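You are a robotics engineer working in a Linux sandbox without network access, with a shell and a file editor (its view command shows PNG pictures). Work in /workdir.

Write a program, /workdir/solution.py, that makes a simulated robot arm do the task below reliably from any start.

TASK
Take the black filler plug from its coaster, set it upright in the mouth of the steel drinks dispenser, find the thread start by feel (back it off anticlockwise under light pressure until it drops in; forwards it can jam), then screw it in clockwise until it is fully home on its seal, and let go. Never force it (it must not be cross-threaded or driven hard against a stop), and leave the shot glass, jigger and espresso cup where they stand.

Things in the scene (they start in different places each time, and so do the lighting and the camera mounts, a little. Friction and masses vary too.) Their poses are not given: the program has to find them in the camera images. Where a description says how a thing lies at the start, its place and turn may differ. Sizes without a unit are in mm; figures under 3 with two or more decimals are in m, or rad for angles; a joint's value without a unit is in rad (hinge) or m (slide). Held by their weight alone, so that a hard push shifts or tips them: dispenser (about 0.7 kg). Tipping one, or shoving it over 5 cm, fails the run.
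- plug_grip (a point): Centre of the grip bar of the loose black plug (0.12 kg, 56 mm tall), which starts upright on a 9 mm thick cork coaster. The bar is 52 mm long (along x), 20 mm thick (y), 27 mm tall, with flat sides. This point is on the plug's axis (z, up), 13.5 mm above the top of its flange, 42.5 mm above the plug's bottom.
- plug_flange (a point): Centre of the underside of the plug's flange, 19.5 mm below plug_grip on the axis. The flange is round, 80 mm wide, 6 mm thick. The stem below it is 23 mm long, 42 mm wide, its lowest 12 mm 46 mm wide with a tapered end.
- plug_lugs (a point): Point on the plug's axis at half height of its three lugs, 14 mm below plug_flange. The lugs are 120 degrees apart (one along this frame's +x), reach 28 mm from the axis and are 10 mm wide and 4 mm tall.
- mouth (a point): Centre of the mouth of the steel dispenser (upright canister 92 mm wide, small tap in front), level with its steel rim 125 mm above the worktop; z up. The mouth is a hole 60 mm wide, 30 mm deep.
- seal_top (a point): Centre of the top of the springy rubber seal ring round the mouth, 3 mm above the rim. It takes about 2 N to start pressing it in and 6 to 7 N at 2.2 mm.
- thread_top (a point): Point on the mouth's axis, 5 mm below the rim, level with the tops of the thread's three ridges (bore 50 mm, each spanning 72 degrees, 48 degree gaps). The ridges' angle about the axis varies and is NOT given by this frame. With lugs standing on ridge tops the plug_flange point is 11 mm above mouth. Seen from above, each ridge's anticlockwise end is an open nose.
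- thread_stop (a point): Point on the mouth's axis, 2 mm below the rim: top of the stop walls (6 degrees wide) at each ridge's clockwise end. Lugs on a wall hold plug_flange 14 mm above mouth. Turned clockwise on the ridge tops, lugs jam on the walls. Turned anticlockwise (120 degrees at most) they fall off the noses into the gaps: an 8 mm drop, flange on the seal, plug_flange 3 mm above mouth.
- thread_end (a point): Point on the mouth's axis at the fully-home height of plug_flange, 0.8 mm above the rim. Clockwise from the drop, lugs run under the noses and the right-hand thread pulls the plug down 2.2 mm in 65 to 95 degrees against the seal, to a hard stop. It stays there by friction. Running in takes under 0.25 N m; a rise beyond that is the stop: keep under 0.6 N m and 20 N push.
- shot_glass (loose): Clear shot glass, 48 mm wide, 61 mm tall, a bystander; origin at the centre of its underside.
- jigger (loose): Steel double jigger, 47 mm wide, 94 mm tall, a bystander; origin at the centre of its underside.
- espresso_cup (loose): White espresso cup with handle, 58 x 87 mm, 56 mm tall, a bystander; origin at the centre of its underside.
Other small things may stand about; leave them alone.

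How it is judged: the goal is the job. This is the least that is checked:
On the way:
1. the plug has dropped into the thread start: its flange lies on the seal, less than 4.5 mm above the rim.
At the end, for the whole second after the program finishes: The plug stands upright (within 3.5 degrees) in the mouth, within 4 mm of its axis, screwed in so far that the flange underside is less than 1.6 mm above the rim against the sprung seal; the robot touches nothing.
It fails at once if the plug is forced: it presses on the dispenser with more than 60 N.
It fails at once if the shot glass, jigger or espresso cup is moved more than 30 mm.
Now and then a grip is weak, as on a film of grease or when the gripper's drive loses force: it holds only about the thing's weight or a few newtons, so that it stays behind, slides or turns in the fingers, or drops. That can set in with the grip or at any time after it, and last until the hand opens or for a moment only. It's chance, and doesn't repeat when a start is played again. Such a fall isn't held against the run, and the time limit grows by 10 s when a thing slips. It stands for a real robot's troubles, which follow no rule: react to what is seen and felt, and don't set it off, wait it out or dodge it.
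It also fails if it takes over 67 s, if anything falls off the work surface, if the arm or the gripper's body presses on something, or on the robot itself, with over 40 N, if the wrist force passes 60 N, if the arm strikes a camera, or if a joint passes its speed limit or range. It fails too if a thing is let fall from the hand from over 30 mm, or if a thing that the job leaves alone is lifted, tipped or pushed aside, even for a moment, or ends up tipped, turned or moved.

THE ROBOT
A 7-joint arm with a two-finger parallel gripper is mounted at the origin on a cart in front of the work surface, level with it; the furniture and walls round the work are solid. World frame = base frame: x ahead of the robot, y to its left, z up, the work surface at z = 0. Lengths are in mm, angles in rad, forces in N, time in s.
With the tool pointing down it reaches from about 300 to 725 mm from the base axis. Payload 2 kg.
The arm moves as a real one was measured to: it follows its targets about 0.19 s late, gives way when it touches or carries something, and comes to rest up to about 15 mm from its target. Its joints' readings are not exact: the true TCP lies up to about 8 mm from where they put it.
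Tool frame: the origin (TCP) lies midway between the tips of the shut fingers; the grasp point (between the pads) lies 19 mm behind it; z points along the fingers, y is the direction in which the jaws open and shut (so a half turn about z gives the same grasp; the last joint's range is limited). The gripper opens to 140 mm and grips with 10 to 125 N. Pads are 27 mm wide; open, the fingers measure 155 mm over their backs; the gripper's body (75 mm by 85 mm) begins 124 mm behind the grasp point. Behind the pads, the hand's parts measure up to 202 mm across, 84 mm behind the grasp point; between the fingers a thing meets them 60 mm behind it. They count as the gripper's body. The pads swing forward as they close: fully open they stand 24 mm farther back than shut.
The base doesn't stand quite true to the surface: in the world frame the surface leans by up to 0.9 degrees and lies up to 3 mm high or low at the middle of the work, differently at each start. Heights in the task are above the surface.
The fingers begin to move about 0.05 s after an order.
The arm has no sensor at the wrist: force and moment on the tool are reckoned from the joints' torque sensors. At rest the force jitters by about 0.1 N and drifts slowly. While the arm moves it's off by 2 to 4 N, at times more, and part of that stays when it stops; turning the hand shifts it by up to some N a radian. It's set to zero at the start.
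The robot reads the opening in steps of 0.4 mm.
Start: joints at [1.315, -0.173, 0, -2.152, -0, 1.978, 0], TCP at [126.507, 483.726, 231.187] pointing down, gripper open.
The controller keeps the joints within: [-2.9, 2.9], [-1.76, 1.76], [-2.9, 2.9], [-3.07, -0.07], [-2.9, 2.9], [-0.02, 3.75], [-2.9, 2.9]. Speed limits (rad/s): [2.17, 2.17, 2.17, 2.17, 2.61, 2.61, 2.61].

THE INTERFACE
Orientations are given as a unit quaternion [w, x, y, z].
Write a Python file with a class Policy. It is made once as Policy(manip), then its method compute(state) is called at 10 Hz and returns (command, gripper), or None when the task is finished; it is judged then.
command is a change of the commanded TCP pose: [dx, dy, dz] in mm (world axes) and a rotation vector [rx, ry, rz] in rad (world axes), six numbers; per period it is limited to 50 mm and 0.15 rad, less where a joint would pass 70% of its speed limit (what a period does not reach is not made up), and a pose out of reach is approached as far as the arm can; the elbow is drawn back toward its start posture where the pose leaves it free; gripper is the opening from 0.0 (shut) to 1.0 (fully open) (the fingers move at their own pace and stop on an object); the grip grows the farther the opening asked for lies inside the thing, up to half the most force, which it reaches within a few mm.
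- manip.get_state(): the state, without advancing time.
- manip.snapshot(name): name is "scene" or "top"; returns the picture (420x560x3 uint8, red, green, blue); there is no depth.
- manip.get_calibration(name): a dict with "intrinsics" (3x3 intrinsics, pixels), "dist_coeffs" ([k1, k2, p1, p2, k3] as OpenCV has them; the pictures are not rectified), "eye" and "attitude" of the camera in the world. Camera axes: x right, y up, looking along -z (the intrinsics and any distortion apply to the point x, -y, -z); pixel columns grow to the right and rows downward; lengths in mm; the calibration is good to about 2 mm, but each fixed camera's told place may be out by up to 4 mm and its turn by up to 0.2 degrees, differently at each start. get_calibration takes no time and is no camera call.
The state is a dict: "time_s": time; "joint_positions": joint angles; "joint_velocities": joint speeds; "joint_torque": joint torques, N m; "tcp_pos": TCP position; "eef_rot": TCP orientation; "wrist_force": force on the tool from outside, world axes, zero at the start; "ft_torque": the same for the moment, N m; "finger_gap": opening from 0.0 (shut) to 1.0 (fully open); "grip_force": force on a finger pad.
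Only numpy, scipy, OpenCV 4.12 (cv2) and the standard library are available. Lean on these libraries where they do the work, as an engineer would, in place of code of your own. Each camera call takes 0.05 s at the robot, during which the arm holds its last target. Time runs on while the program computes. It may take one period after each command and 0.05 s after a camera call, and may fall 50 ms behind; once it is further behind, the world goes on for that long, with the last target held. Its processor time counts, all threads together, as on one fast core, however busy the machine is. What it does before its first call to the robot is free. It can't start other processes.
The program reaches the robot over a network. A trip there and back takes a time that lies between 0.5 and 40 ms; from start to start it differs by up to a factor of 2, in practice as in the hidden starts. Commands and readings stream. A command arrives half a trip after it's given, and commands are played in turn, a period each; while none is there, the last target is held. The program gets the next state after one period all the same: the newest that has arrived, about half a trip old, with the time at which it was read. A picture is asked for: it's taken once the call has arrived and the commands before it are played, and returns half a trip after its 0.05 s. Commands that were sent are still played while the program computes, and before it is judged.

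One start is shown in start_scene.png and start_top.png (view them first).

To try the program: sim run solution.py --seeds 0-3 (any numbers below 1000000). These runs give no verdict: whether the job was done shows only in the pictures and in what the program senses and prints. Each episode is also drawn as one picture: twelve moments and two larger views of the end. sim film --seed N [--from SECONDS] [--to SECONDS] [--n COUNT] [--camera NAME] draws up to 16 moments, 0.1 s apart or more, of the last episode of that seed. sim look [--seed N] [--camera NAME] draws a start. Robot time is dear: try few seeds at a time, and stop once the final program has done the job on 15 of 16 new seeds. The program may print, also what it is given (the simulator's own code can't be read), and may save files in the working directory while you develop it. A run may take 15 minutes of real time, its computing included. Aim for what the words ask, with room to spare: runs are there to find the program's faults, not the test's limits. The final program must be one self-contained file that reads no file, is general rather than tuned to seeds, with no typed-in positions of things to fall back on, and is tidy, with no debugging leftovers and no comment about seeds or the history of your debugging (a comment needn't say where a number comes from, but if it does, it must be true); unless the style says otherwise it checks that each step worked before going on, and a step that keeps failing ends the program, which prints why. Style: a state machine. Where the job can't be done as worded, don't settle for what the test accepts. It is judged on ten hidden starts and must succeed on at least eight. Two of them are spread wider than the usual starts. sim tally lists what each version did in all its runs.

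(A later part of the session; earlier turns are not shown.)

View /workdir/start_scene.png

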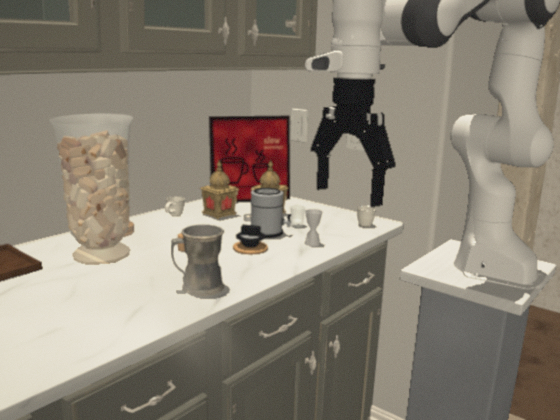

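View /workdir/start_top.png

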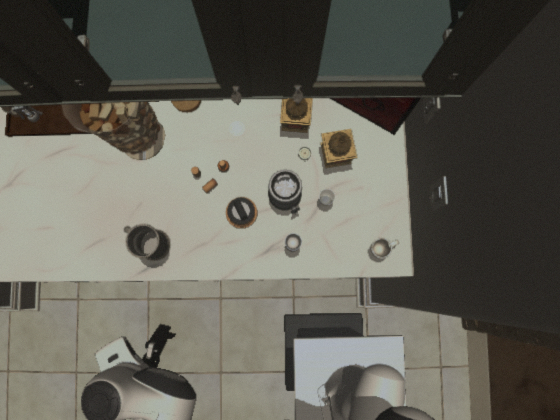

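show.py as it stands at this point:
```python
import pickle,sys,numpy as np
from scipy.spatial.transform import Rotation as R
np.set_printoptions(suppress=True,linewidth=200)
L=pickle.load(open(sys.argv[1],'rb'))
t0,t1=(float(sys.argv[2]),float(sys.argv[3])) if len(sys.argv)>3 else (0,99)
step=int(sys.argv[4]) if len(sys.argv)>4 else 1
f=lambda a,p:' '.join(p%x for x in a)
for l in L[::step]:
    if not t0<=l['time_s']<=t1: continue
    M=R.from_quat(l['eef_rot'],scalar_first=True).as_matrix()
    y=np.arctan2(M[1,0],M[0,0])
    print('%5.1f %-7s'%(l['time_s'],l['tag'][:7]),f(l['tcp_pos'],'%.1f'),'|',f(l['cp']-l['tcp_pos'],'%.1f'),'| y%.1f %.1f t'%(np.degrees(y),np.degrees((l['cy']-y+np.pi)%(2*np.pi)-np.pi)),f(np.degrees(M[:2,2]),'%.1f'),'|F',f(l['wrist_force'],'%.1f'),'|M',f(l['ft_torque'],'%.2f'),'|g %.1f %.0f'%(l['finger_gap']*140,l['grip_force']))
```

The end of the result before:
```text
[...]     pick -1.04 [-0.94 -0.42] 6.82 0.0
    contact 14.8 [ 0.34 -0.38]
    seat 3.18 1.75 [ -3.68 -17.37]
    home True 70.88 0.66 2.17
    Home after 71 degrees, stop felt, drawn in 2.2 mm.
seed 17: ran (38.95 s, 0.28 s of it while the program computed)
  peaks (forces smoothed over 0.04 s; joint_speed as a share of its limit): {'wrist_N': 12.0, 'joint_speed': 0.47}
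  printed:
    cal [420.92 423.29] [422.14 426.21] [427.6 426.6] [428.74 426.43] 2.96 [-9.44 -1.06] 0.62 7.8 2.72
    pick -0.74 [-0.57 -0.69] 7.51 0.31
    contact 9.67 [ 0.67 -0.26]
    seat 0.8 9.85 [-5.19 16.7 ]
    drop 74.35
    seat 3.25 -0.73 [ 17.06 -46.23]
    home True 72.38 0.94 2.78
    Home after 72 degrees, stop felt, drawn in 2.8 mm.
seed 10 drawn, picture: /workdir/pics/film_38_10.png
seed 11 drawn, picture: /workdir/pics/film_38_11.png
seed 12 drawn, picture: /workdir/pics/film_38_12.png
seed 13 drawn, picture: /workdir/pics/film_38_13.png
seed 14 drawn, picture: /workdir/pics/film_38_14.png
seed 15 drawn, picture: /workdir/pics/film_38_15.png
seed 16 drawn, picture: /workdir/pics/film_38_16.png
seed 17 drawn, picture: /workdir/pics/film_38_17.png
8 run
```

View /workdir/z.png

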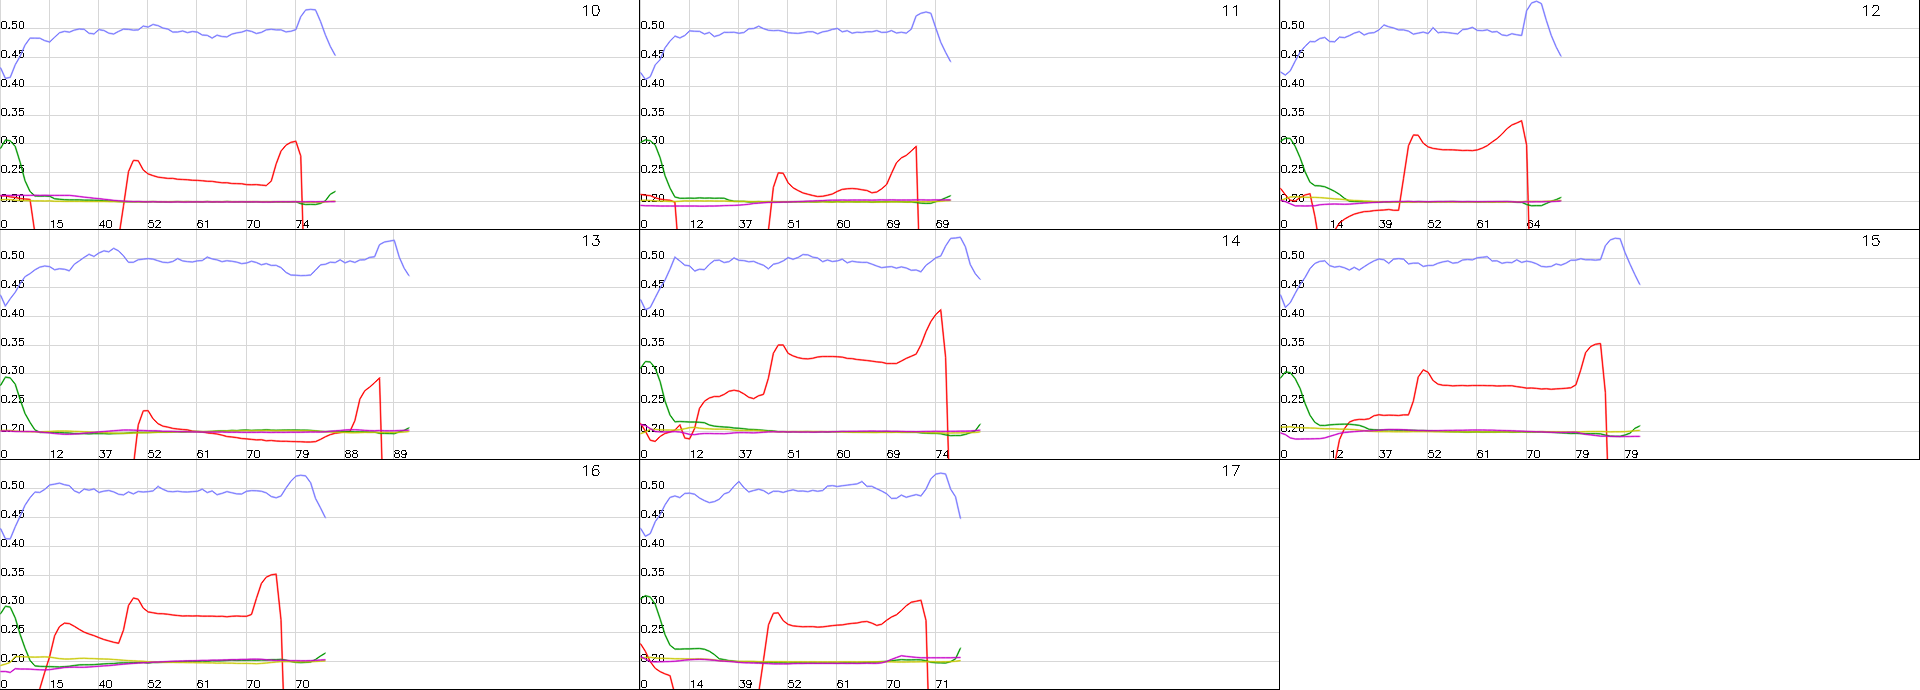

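```bash
cd /workdir; python3 - <<'E'
import pickle,numpy as np
for s in range(4,18):
    L=pickle.load(open(f'logs/{s}.pkl','rb'))
    w=[(round(l['time_s'],1),l['tag'][:4],round(l['grip_force'])) for a,l in zip(L,L[1:]) if 15<l['finger_gap']*140<21.5 and 15<a['finger_gap']*140<21.5 and l['grip_force']<45]
    i=np.argmax([l['push'] for l in L]);print(s,'maxpush %.1f %s %.1f'%(L[i]['push'],L[i]['tag'],L[i]['time_s']),w[:30])
E
python3 show.py logs/16.pkl 24.5 27.5; python3 show.py logs/15.pkl 15.6 19.6
```

View /workdir/pics/film_38_17.png

```text
4 maxpush 12.3 seat 26.0 [(8.9, 'cali', 0)]
5 maxpush 11.4 seat 45.0 [(10.4, 'cali', 13), (18.1, 'look', 15), (27.2, 'look', 14), (53.2, 'let_', 11)]
6 maxpush 12.3 seat 34.7 [(7.4, 'cali', 14), (16.7, 'look', 17)]
7 maxpush 13.8 seat 28.1 [(9.9, 'cali', 15), (35.4, 'let_', 11)]
8 maxpush 14.9 calibrate 4.6 []
9 maxpush 23.3 calibrate 5.3 [(9.8, 'cali', 0)]
10 maxpush 13.7 calibrate 10.2 [(10.7, 'cali', 0)]
11 maxpush 12.5 seat 26.3 []
12 maxpush 13.3 seat 31.1 [(9.5, 'cali', 0), (17.3, 'put_', 18), (17.4, 'put_', 16), (17.5, 'put_', 16), (17.6, 'put_', 16), (17.7, 'put_', 16), (17.8, 'put_', 16), (17.9, 'put_', 16), (18.0, 'put_', 16), (18.1, 'put_', 16), (18.2, 'put_', 16), (18.3, 'put_', 16), (18.4, 'put_', 16), (18.5, 'put_', 16), (18.6, 'put_', 16), (18.7, 'put_', 13)]
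13 maxpush 23.2 calibrate 5.2 []
14 maxpush 13.1 seat 26.8 [(9.8, 'cali', 14), (34.8, 'let_', 10)]
15 maxpush 12.6 seat 28.7 [(9.2, 'cali', 14), (16.1, 'lift', 19), (16.2, 'put_', 18), (16.3, 'put_', 18), (16.4, 'put_', 18), (16.5, 'put_', 18), (16.6, 'put_', 18), (16.7, 'put_', 18), (16.8, 'put_', 19), (19.0, 'lift', 19), (19.1, 'put_', 18), (19.2, 'put_', 18), (19.3, 'put_', 18), (19.4, 'put_', 18), (19.5, 'put_', 18), (19.6, 'put_', 18), (19.7, 'put_', 18), (37.0, 'let_', 10)]
16 maxpush 19.0 seat 27.0 [(6.7, 'cali', 27), (6.8, 'cali', 26), (6.9, 'cali', 26), (7.0, 'cali', 26), (7.1, 'cali', 26), (7.2, 'cali', 26), (7.3, 'cali', 26), (7.4, 'cali', 26), (7.5, 'cali', 26), (7.6, 'cali', 26), (7.7, 'cali', 26), (7.8, 'cali', 26), (7.9, 'cali', 26), (8.0, 'cali', 26), (8.1, 'cali', 26), (8.2, 'cali', 26), (8.3, 'cali', 26), (8.4, 'cali', 26), (8.5, 'cali', 26), (8.6, 'cali', 26), (8.7, 'cali', 26), (8.8, 'cali', 26), (8.9, 'cali', 26), (9.0, 'cali', 26), (9.1, 'cali', 26), (9.2, 'cali', 26), (9.3, 'cali', 26), (9.4, 'cali', 26), (9.5, 'cali', 26), (9.6, 'cali', 26)]
17 maxpush 12.8 seat 28.8 [(7.4, 'cali', 34), (7.5, 'cali', 33), (7.6, 'cali', 33), (7.7, 'cali', 33), (7.8, 'cali', 33), (7.9, 'cali', 33), (8.0, 'cali', 33), (8.1, 'cali', 33), (8.2, 'cali', 33), (8.3, 'cali', 33), (8.4, 'cali', 33), (8.5, 'cali', 33), (8.6, 'cali', 33), (8.7, 'cali', 33), (8.8, 'cali', 33), (8.9, 'cali', 33), (9.0, 'cali', 33), (9.1, 'cali', 33), (9.2, 'cali', 33), (9.3, 'cali', 33), (9.4, 'cali', 33), (9.5, 'cali', 33), (9.6, 'cali', 33), (9.7, 'cali', 33), (9.8, 'cali', 33), (9.9, 'cali', 33), (10.0, 'cali', 33), (10.1, 'cali', 33), (10.2, 'cali', 33), (10.3, 'cali', 33)]
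 24.6 insert  418.9 399.9 175.9 | 5.9 3.5 -4.8 | y26.7 -0.2 t -0.0 -0.0 |F -3.8 0.2 -0.7 |M -0.10 0.86 -0.51 |g 17.4 62
 24.7 insert  419.3 399.4 174.2 | 5.1 4.4 -4.9 | y26.7 -0.2 t 0.0 -0.0 |F -3.7 0.4 -0.1 |M -0.09 0.87 -0.53 |g 17.4 62
 24.8 insert  419.6 399.1 172.4 | 4.2 5.3 -5.0 | y26.7 -0.2 t 0.0 -0.0 |F -3.1 0.6 -0.5 |M 0.04 0.73 -0.43 |g 17.4 62
 24.9 insert  419.7 399.0 170.5 | 3.5 6.0 -4.9 | y26.6 -0.1 t 0.1 -0.1 |F -3.5 0.8 -0.4 |M 0.05 0.79 -0.50 |g 17.4 62
 25.0 insert  419.7 399.0 168.6 | 3.1 6.4 -4.8 | y26.7 -0.2 t 0.1 -0.1 |F -3.3 0.8 -0.4 |M 0.02 0.81 -0.50 |g 17.4 62
 25.1 insert  419.5 399.2 166.7 | 2.8 6.7 -4.7 | y26.7 -0.2 t 0.1 -0.1 |F -3.3 0.2 -0.4 |M -0.09 0.82 -0.49 |g 17.4 62
 25.2 insert  419.4 399.4 164.8 | 2.7 6.8 -4.7 | y26.7 -0.2 t 0.1 -0.1 |F -3.4 0.2 -0.2 |M -0.10 0.83 -0.48 |g 17.4 62
 25.3 insert  419.3 399.5 163.0 | 2.5 6.9 -4.7 | y26.7 -0.2 t 0.1 -0.1 |F -3.3 -0.1 -0.3 |M -0.16 0.79 -0.43 |g 17.4 62
 25.4 insert  419.2 399.5 161.1 | 2.2 7.2 -4.7 | y26.7 -0.2 t 0.1 -0.1 |F -4.1 -0.2 -0.1 |M -0.18 0.95 -0.55 |g 17.4 62
 25.5 insert  419.3 399.5 159.3 | 1.8 7.6 -4.7 | y26.7 -0.2 t 0.1 -0.1 |F -4.1 -0.0 0.0 |M -0.20 1.01 -0.58 |g 17.4 62
 25.6 insert  419.4 399.4 157.5 | 1.3 8.1 -4.7 | y26.7 -0.2 t 0.1 -0.1 |F -3.7 0.4 -0.6 |M -0.05 0.87 -0.52 |g 17.4 62
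 25.7 insert  419.5 399.3 155.7 | 0.9 8.5 -4.7 | y26.7 -0.2 t 0.1 -0.1 |F -3.6 0.3 -0.3 |M -0.08 0.86 -0.52 |g 17.4 62
 25.8 insert  419.4 399.4 153.9 | 1.1 8.3 -4.7 | y26.7 -0.2 t 0.1 -0.1 |F -3.3 0.5 -0.6 |M -0.02 0.83 -0.50 |g 17.4 62
 25.9 insert  419.3 399.5 152.7 | 1.8 7.6 -5.3 | y26.6 -0.1 t 0.1 -0.1 |F -4.3 -0.3 1.9 |M -0.24 1.05 -0.54 |g 17.4 63
 26.0 seat    419.3 399.5 152.6 | 0.5 4.6 -6.8 | y26.6 -0.1 t 0.1 -0.1 |F -4.4 -0.3 2.8 |M -0.28 1.09 -0.50 |g 17.4 63
 26.1 seat    419.3 399.5 152.6 | -0.2 3.0 -10.8 | y26.6 -0.1 t 0.1 -0.1 |F -4.5 -0.9 3.4 |M -0.34 1.16 -0.50 |g 17.4 63
 26.2 seat    419.3 399.4 152.5 | -1.0 1.8 -14.6 | y26.6 -0.1 t 0.1 -0.1 |F -4.6 -0.4 3.9 |M -0.21 1.10 -0.50 |g 17.4 63
 26.3 seat    419.1 399.3 152.3 | -1.7 1.0 -17.9 | y26.6 -0.1 t 0.1 -0.1 |F -4.3 0.4 4.9 |M -0.07 0.95 -0.48 |g 17.4 63
 26.4 seat    419.0 399.2 152.1 | -2.3 0.3 -20.6 | y26.6 -0.1 t 0.1 -0.1 |F -3.6 0.7 5.9 |M 0.14 0.76 -0.46 |g 17.4 63
 26.5 seat    418.9 399.1 151.9 | -3.3 -0.5 -24.1 | y26.6 -0.1 t 0.1 -0.2 |F -3.7 0.6 4.4 |M 0.14 0.79 -0.52 |g 17.4 63
 26.6 seat    416.4 396.7 145.9 | -1.8 1.0 -28.0 | y26.6 -0.1 t -0.3 -0.6 |F -4.7 3.2 1.1 |M 1.10 0.98 -0.51 |g 17.4 63
 26.7 seat    415.4 396.0 137.7 | -1.8 0.9 -30.9 | y26.6 -0.1 t -0.6 -0.8 |F -3.8 1.3 5.2 |M 0.28 0.77 -0.50 |g 17.4 63
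 26.8 seat    415.6 396.0 136.7 | -2.0 0.8 -31.2 | y26.6 -0.1 t -0.6 -0.8 |F -3.6 0.6 9.1 |M 0.11 0.78 -0.45 |g 17.4 65
 26.9 seat    415.7 396.0 136.4 | -0.9 1.7 -27.3 | y26.6 -0.1 t -0.6 -0.8 |F -5.3 -1.0 17.3 |M -0.48 1.25 -0.43 |g 17.4 67
 27.0 seat    415.7 396.1 136.4 | -6.2 -2.6 -16.0 | y26.6 -0.1 t -0.6 -0.8 |F -5.5 -1.1 18.7 |M -0.58 1.39 -0.40 |g 17.4 67
 27.1 seat    415.8 396.1 136.4 | -5.4 -1.5 -10.9 | y26.6 -0.1 t -0.6 -0.8 |F -5.9 -1.2 17.6 |M -0.60 1.46 -0.40 |g 17.4 67
 27.2 seat    415.8 396.2 136.6 | -4.5 -0.4 -7.0 | y26.6 -0.1 t -0.5 -0.8 |F -5.1 -0.5 13.0 |M -0.42 1.32 -0.43 |g 17.4 66
 27.3 seat    415.8 396.2 136.7 | -3.4 0.7 -3.0 | y26.6 -0.1 t -0.5 -0.8 |F -4.7 -0.2 10.2 |M -0.28 1.19 -0.42 |g 17.4 65
 27.4 seat    415.9 396.2 136.8 | -2.3 1.7 0.9 | y26.6 -0.1 t -0.5 -0.8 |F -4.3 0.1 8.2 |M -0.18 1.10 -0.41 |g 17.4 65
 27.5 seat    415.9 396.2 136.9 | -1.2 2.6 4.7 | y26.6 -0.1 t -0.5 -0.8 |F -3.8 0.5 6.6 |M -0.03 1.00 -0.41 |g 17.4 64
 15.7 pick    432.1 334.4 40.0 | 1.0 1.9 4.5 | y-90.9 -0.1 t -0.0 0.0 |F -1.9 -4.8 1.0 |M 0.58 -0.27 -0.61 |g 35.5 0
 15.8 pick    432.7 334.8 41.0 | 0.7 1.7 3.2 | y-91.0 -0.0 t 0.0 0.1 |F -1.1 -4.4 0.4 |M 0.74 -0.52 -0.61 |g 17.4 62
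 15.9 pick    432.7 334.9 41.1 | 1.0 1.8 3.0 | y-90.9 -0.1 t 0.0 0.1 |F -2.1 -4.7 -0.8 |M 0.68 -0.27 -0.64 |g 17.4 62
 16.0 pick    432.6 335.0 41.1 | 1.2 1.8 2.9 | y-90.9 -0.1 t 0.0 0.1 |F -1.9 -4.6 -0.3 |M 0.66 -0.26 -0.63 |g 17.4 62
 16.1 lift    432.6 335.1 41.1 | 0.9 -1.4 13.2 | y-90.9 -0.1 t 0.0 0.1 |F -2.0 -4.7 -0.9 |M 0.65 -0.27 -0.63 |g 19.3 19
 16.2 put_bac 432.6 335.1 41.1 | 8.0 4.0 4.2 | y-90.9 0.0 t 0.0 0.1 |F -2.0 -4.7 -0.7 |M 0.66 -0.26 -0.64 |g 19.3 18
 16.3 put_bac 432.5 335.0 41.1 | 6.3 3.2 2.1 | y-91.0 0.0 t 0.0 0.1 |F -1.9 -4.7 -0.7 |M 0.69 -0.27 -0.62 |g 19.3 18
 16.4 put_bac 432.7 335.2 41.5 | 6.0 2.6 0.9 | y-91.0 0.0 t 0.0 0.1 |F -2.3 -4.7 -0.4 |M 0.65 -0.33 -0.68 |g 19.3 18
 16.5 put_bac 432.8 335.2 41.5 | 5.3 2.8 -1.9 | y-91.0 0.0 t 0.0 0.1 |F -2.4 -4.5 -0.5 |M 0.65 -0.36 -0.69 |g 19.3 18
 16.6 put_bac 432.8 335.1 41.5 | 5.1 3.0 -4.8 | y-91.0 0.0 t 0.0 0.1 |F -2.5 -4.9 -1.0 |M 0.66 -0.30 -0.70 |g 19.3 18
 16.7 put_bac 432.6 335.0 41.3 | 5.1 3.2 -7.6 | y-91.0 0.0 t -0.0 0.1 |F -2.5 -4.8 -0.4 |M 0.64 -0.34 -0.70 |g 19.3 18
 16.8 put_bac 432.2 334.8 40.5 | -1.5 -3.9 8.7 | y-91.0 0.0 t -0.1 0.1 |F -2.8 -4.9 3.3 |M 0.65 -0.10 -0.67 |g 19.3 19
 16.9 put_bac 432.2 335.2 40.4 | 0.3 -3.2 11.8 | y-90.9 -0.0 t -0.0 0.1 |F -1.7 -5.1 1.7 |M 0.62 -0.30 -0.66 |g 21.5 0
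 17.0 put_bac 431.9 335.1 40.1 | 0.7 -3.3 13.5 | y-90.9 -0.0 t -0.0 0.1 |F -1.8 -5.3 1.1 |M 0.67 -0.33 -0.66 |g 37.8 0
 17.1 put_bac 431.1 334.4 40.7 | 2.9 -1.6 12.0 | y-90.9 -0.0 t -0.2 0.0 |F -1.8 -4.9 0.3 |M 0.65 -0.21 -0.61 |g 38.2 0
 17.2 put_bac 431.1 334.1 42.7 | 5.5 0.6 8.5 | y-90.9 -0.1 t -0.2 -0.1 |F -1.8 -4.7 -0.0 |M 0.73 -0.21 -0.62 |g 38.2 0
 17.3 put_bac 432.0 334.5 44.9 | 5.7 1.4 4.5 | y-90.9 -0.1 t -0.1 0.0 |F -2.0 -4.8 -0.2 |M 0.78 -0.23 -0.65 |g 38.2 0
 17.4 put_bac 432.6 334.6 45.9 | 4.9 2.5 -2.7 | y-90.9 -0.1 t -0.0 0.0 |F -2.3 -5.1 -0.0 |M 0.79 -0.20 -0.65 |g 38.2 0
 17.5 put_bac 432.7 334.5 45.9 | 4.3 3.2 -4.8 | y-90.9 -0.1 t -0.0 0.0 |F -2.1 -5.2 -0.1 |M 0.81 -0.23 -0.70 |g 38.2 0
 17.6 put_bac 432.6 334.5 45.9 | 4.1 3.4 -6.9 | y-90.9 -0.1 t -0.0 0.0 |F -2.1 -5.0 -0.2 |M 0.80 -0.21 -0.68 |g 38.2 0
 17.7 put_bac 432.1 334.4 45.3 | 4.7 3.4 -8.6 | y-90.9 -0.1 t -0.1 0.0 |F -2.2 -4.5 0.0 |M 0.75 -0.21 -0.65 |g 38.2 0
 17.8 put_bac 431.7 334.3 44.0 | 5.4 3.4 -9.5 | y-90.8 -0.1 t -0.1 0.0 |F -1.6 -4.6 0.4 |M 0.71 -0.19 -0.59 |g 38.2 0
 17.9 put_bac 431.4 334.2 41.9 | 6.0 3.3 -9.7 | y-90.8 -0.1 t -0.1 0.0 |F -2.1 -4.2 0.8 |M 0.60 -0.27 -0.59 |g 38.2 0
 18.0 put_bac 431.4 334.3 39.5 | 6.1 3.2 -9.5 | y-90.8 -0.1 t -0.1 0.0 |F -2.2 -4.8 6.4 |M 0.46 -0.71 -0.60 |g 38.2 4
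 18.1 put_bac 432.1 334.7 39.5 | 3.6 2.3 -5.2 | y-90.8 -0.1 t -0.0 0.1 |F -2.9 -4.9 4.4 |M 0.35 -0.09 -0.61 |g 38.2 2
 18.2 put_bac 432.1 334.7 39.5 | -0.2 -2.4 8.5 | y-90.8 -0.1 t -0.0 0.1 |F -3.4 -5.3 6.5 |M 0.24 0.06 -0.61 |g 38.2 3
 18.3 put_bac 432.1 334.7 39.5 | 1.4 -1.8 6.4 | y-90.8 -0.1 t -0.0 0.1 |F -3.4 -5.2 6.6 |M 0.20 0.05 -0.62 |g 38.2 3
 18.4 put_bac 432.2 334.7 39.6 | 1.7 -2.0 5.7 | y-90.8 -0.1 t 0.0 0.1 |F -2.2 -4.4 1.9 |M 0.49 -0.28 -0.63 |g 38.2 0
 18.5 put_bac 431.7 334.5 39.9 | 2.4 -0.0 4.7 | y-90.8 -0.1 t -0.1 0.1 |F -2.2 -4.0 1.4 |M 0.50 -0.30 -0.58 |g 38.2 0
 18.6 put_bac 431.8 334.4 40.0 | 2.4 1.0 4.3 | y-90.8 -0.2 t -0.1 0.0 |F -1.9 -4.2 1.3 |M 0.51 -0.30 -0.58 |g 35.5 0
 18.7 put_bac 432.9 334.7 41.0 | 1.4 1.1 3.1 | y-90.8 -0.2 t 0.0 0.0 |F -1.5 -4.0 0.6 |M 0.61 -0.47 -0.59 |g 17.4 62
 18.8 put_bac 432.9 334.8 41.1 | 1.4 1.2 2.9 | y-90.8 -0.2 t 0.0 0.0 |F -2.0 -4.0 -0.2 |M 0.61 -0.37 -0.63 |g 17.4 62
 18.9 put_bac 432.8 334.9 41.1 | 1.5 1.1 2.9 | y-90.8 -0.2 t 0.0 0.1 |F -2.0 -4.2 -0.3 |M 0.57 -0.29 -0.61 |g 17.4 62
 19.0 lift    432.7 335.0 41.0 | 0.6 -1.4 13.0 | y-90.8 -0.2 t 0.0 0.1 |F -2.3 -4.5 -0.5 |M 0.56 -0.30 -0.64 |g 19.3 19
 19.1 put_bac 432.7 335.1 41.0 | 7.4 3.8 4.0 | y-90.8 0.0 t 0.0 0.1 |F -2.4 -4.4 -0.3 |M 0.59 -0.31 -0.63 |g 19.3 18
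 19.2 put_bac 432.6 335.0 41.1 | 5.7 2.8 1.8 | y-90.8 0.0 t 0.0 0.1 |F -2.0 -4.3 -0.9 |M 0.59 -0.32 -0.62 |g 19.3 18
 19.3 put_bac 432.7 335.1 41.4 | 5.6 2.5 0.8 | y-90.8 0.0 t 0.0 0.1 |F -2.7 -4.3 -0.5 |M 0.62 -0.35 -0.67 |g 19.3 18
 19.4 put_bac 432.7 335.1 41.4 | 5.3 2.7 -1.9 | y-90.8 0.0 t 0.0 0.1 |F -2.6 -4.1 -0.4 |M 0.58 -0.34 -0.67 |g 19.3 18
 19.5 put_bac 432.7 335.1 41.4 | 5.1 2.9 -4.8 | y-90.8 0.0 t 0.0 0.1 |F -2.5 -4.0 -0.3 |M 0.56 -0.35 -0.65 |g 19.3 18
 19.6 put_bac 432.5 334.9 41.2 | 5.2 3.1 -7.5 | y-90.8 0.0 t -0.0 0.0 |F -2.7 -4.0 -0.3 |M 0.58 -0.38 -0.68 |g 19.3 18
```

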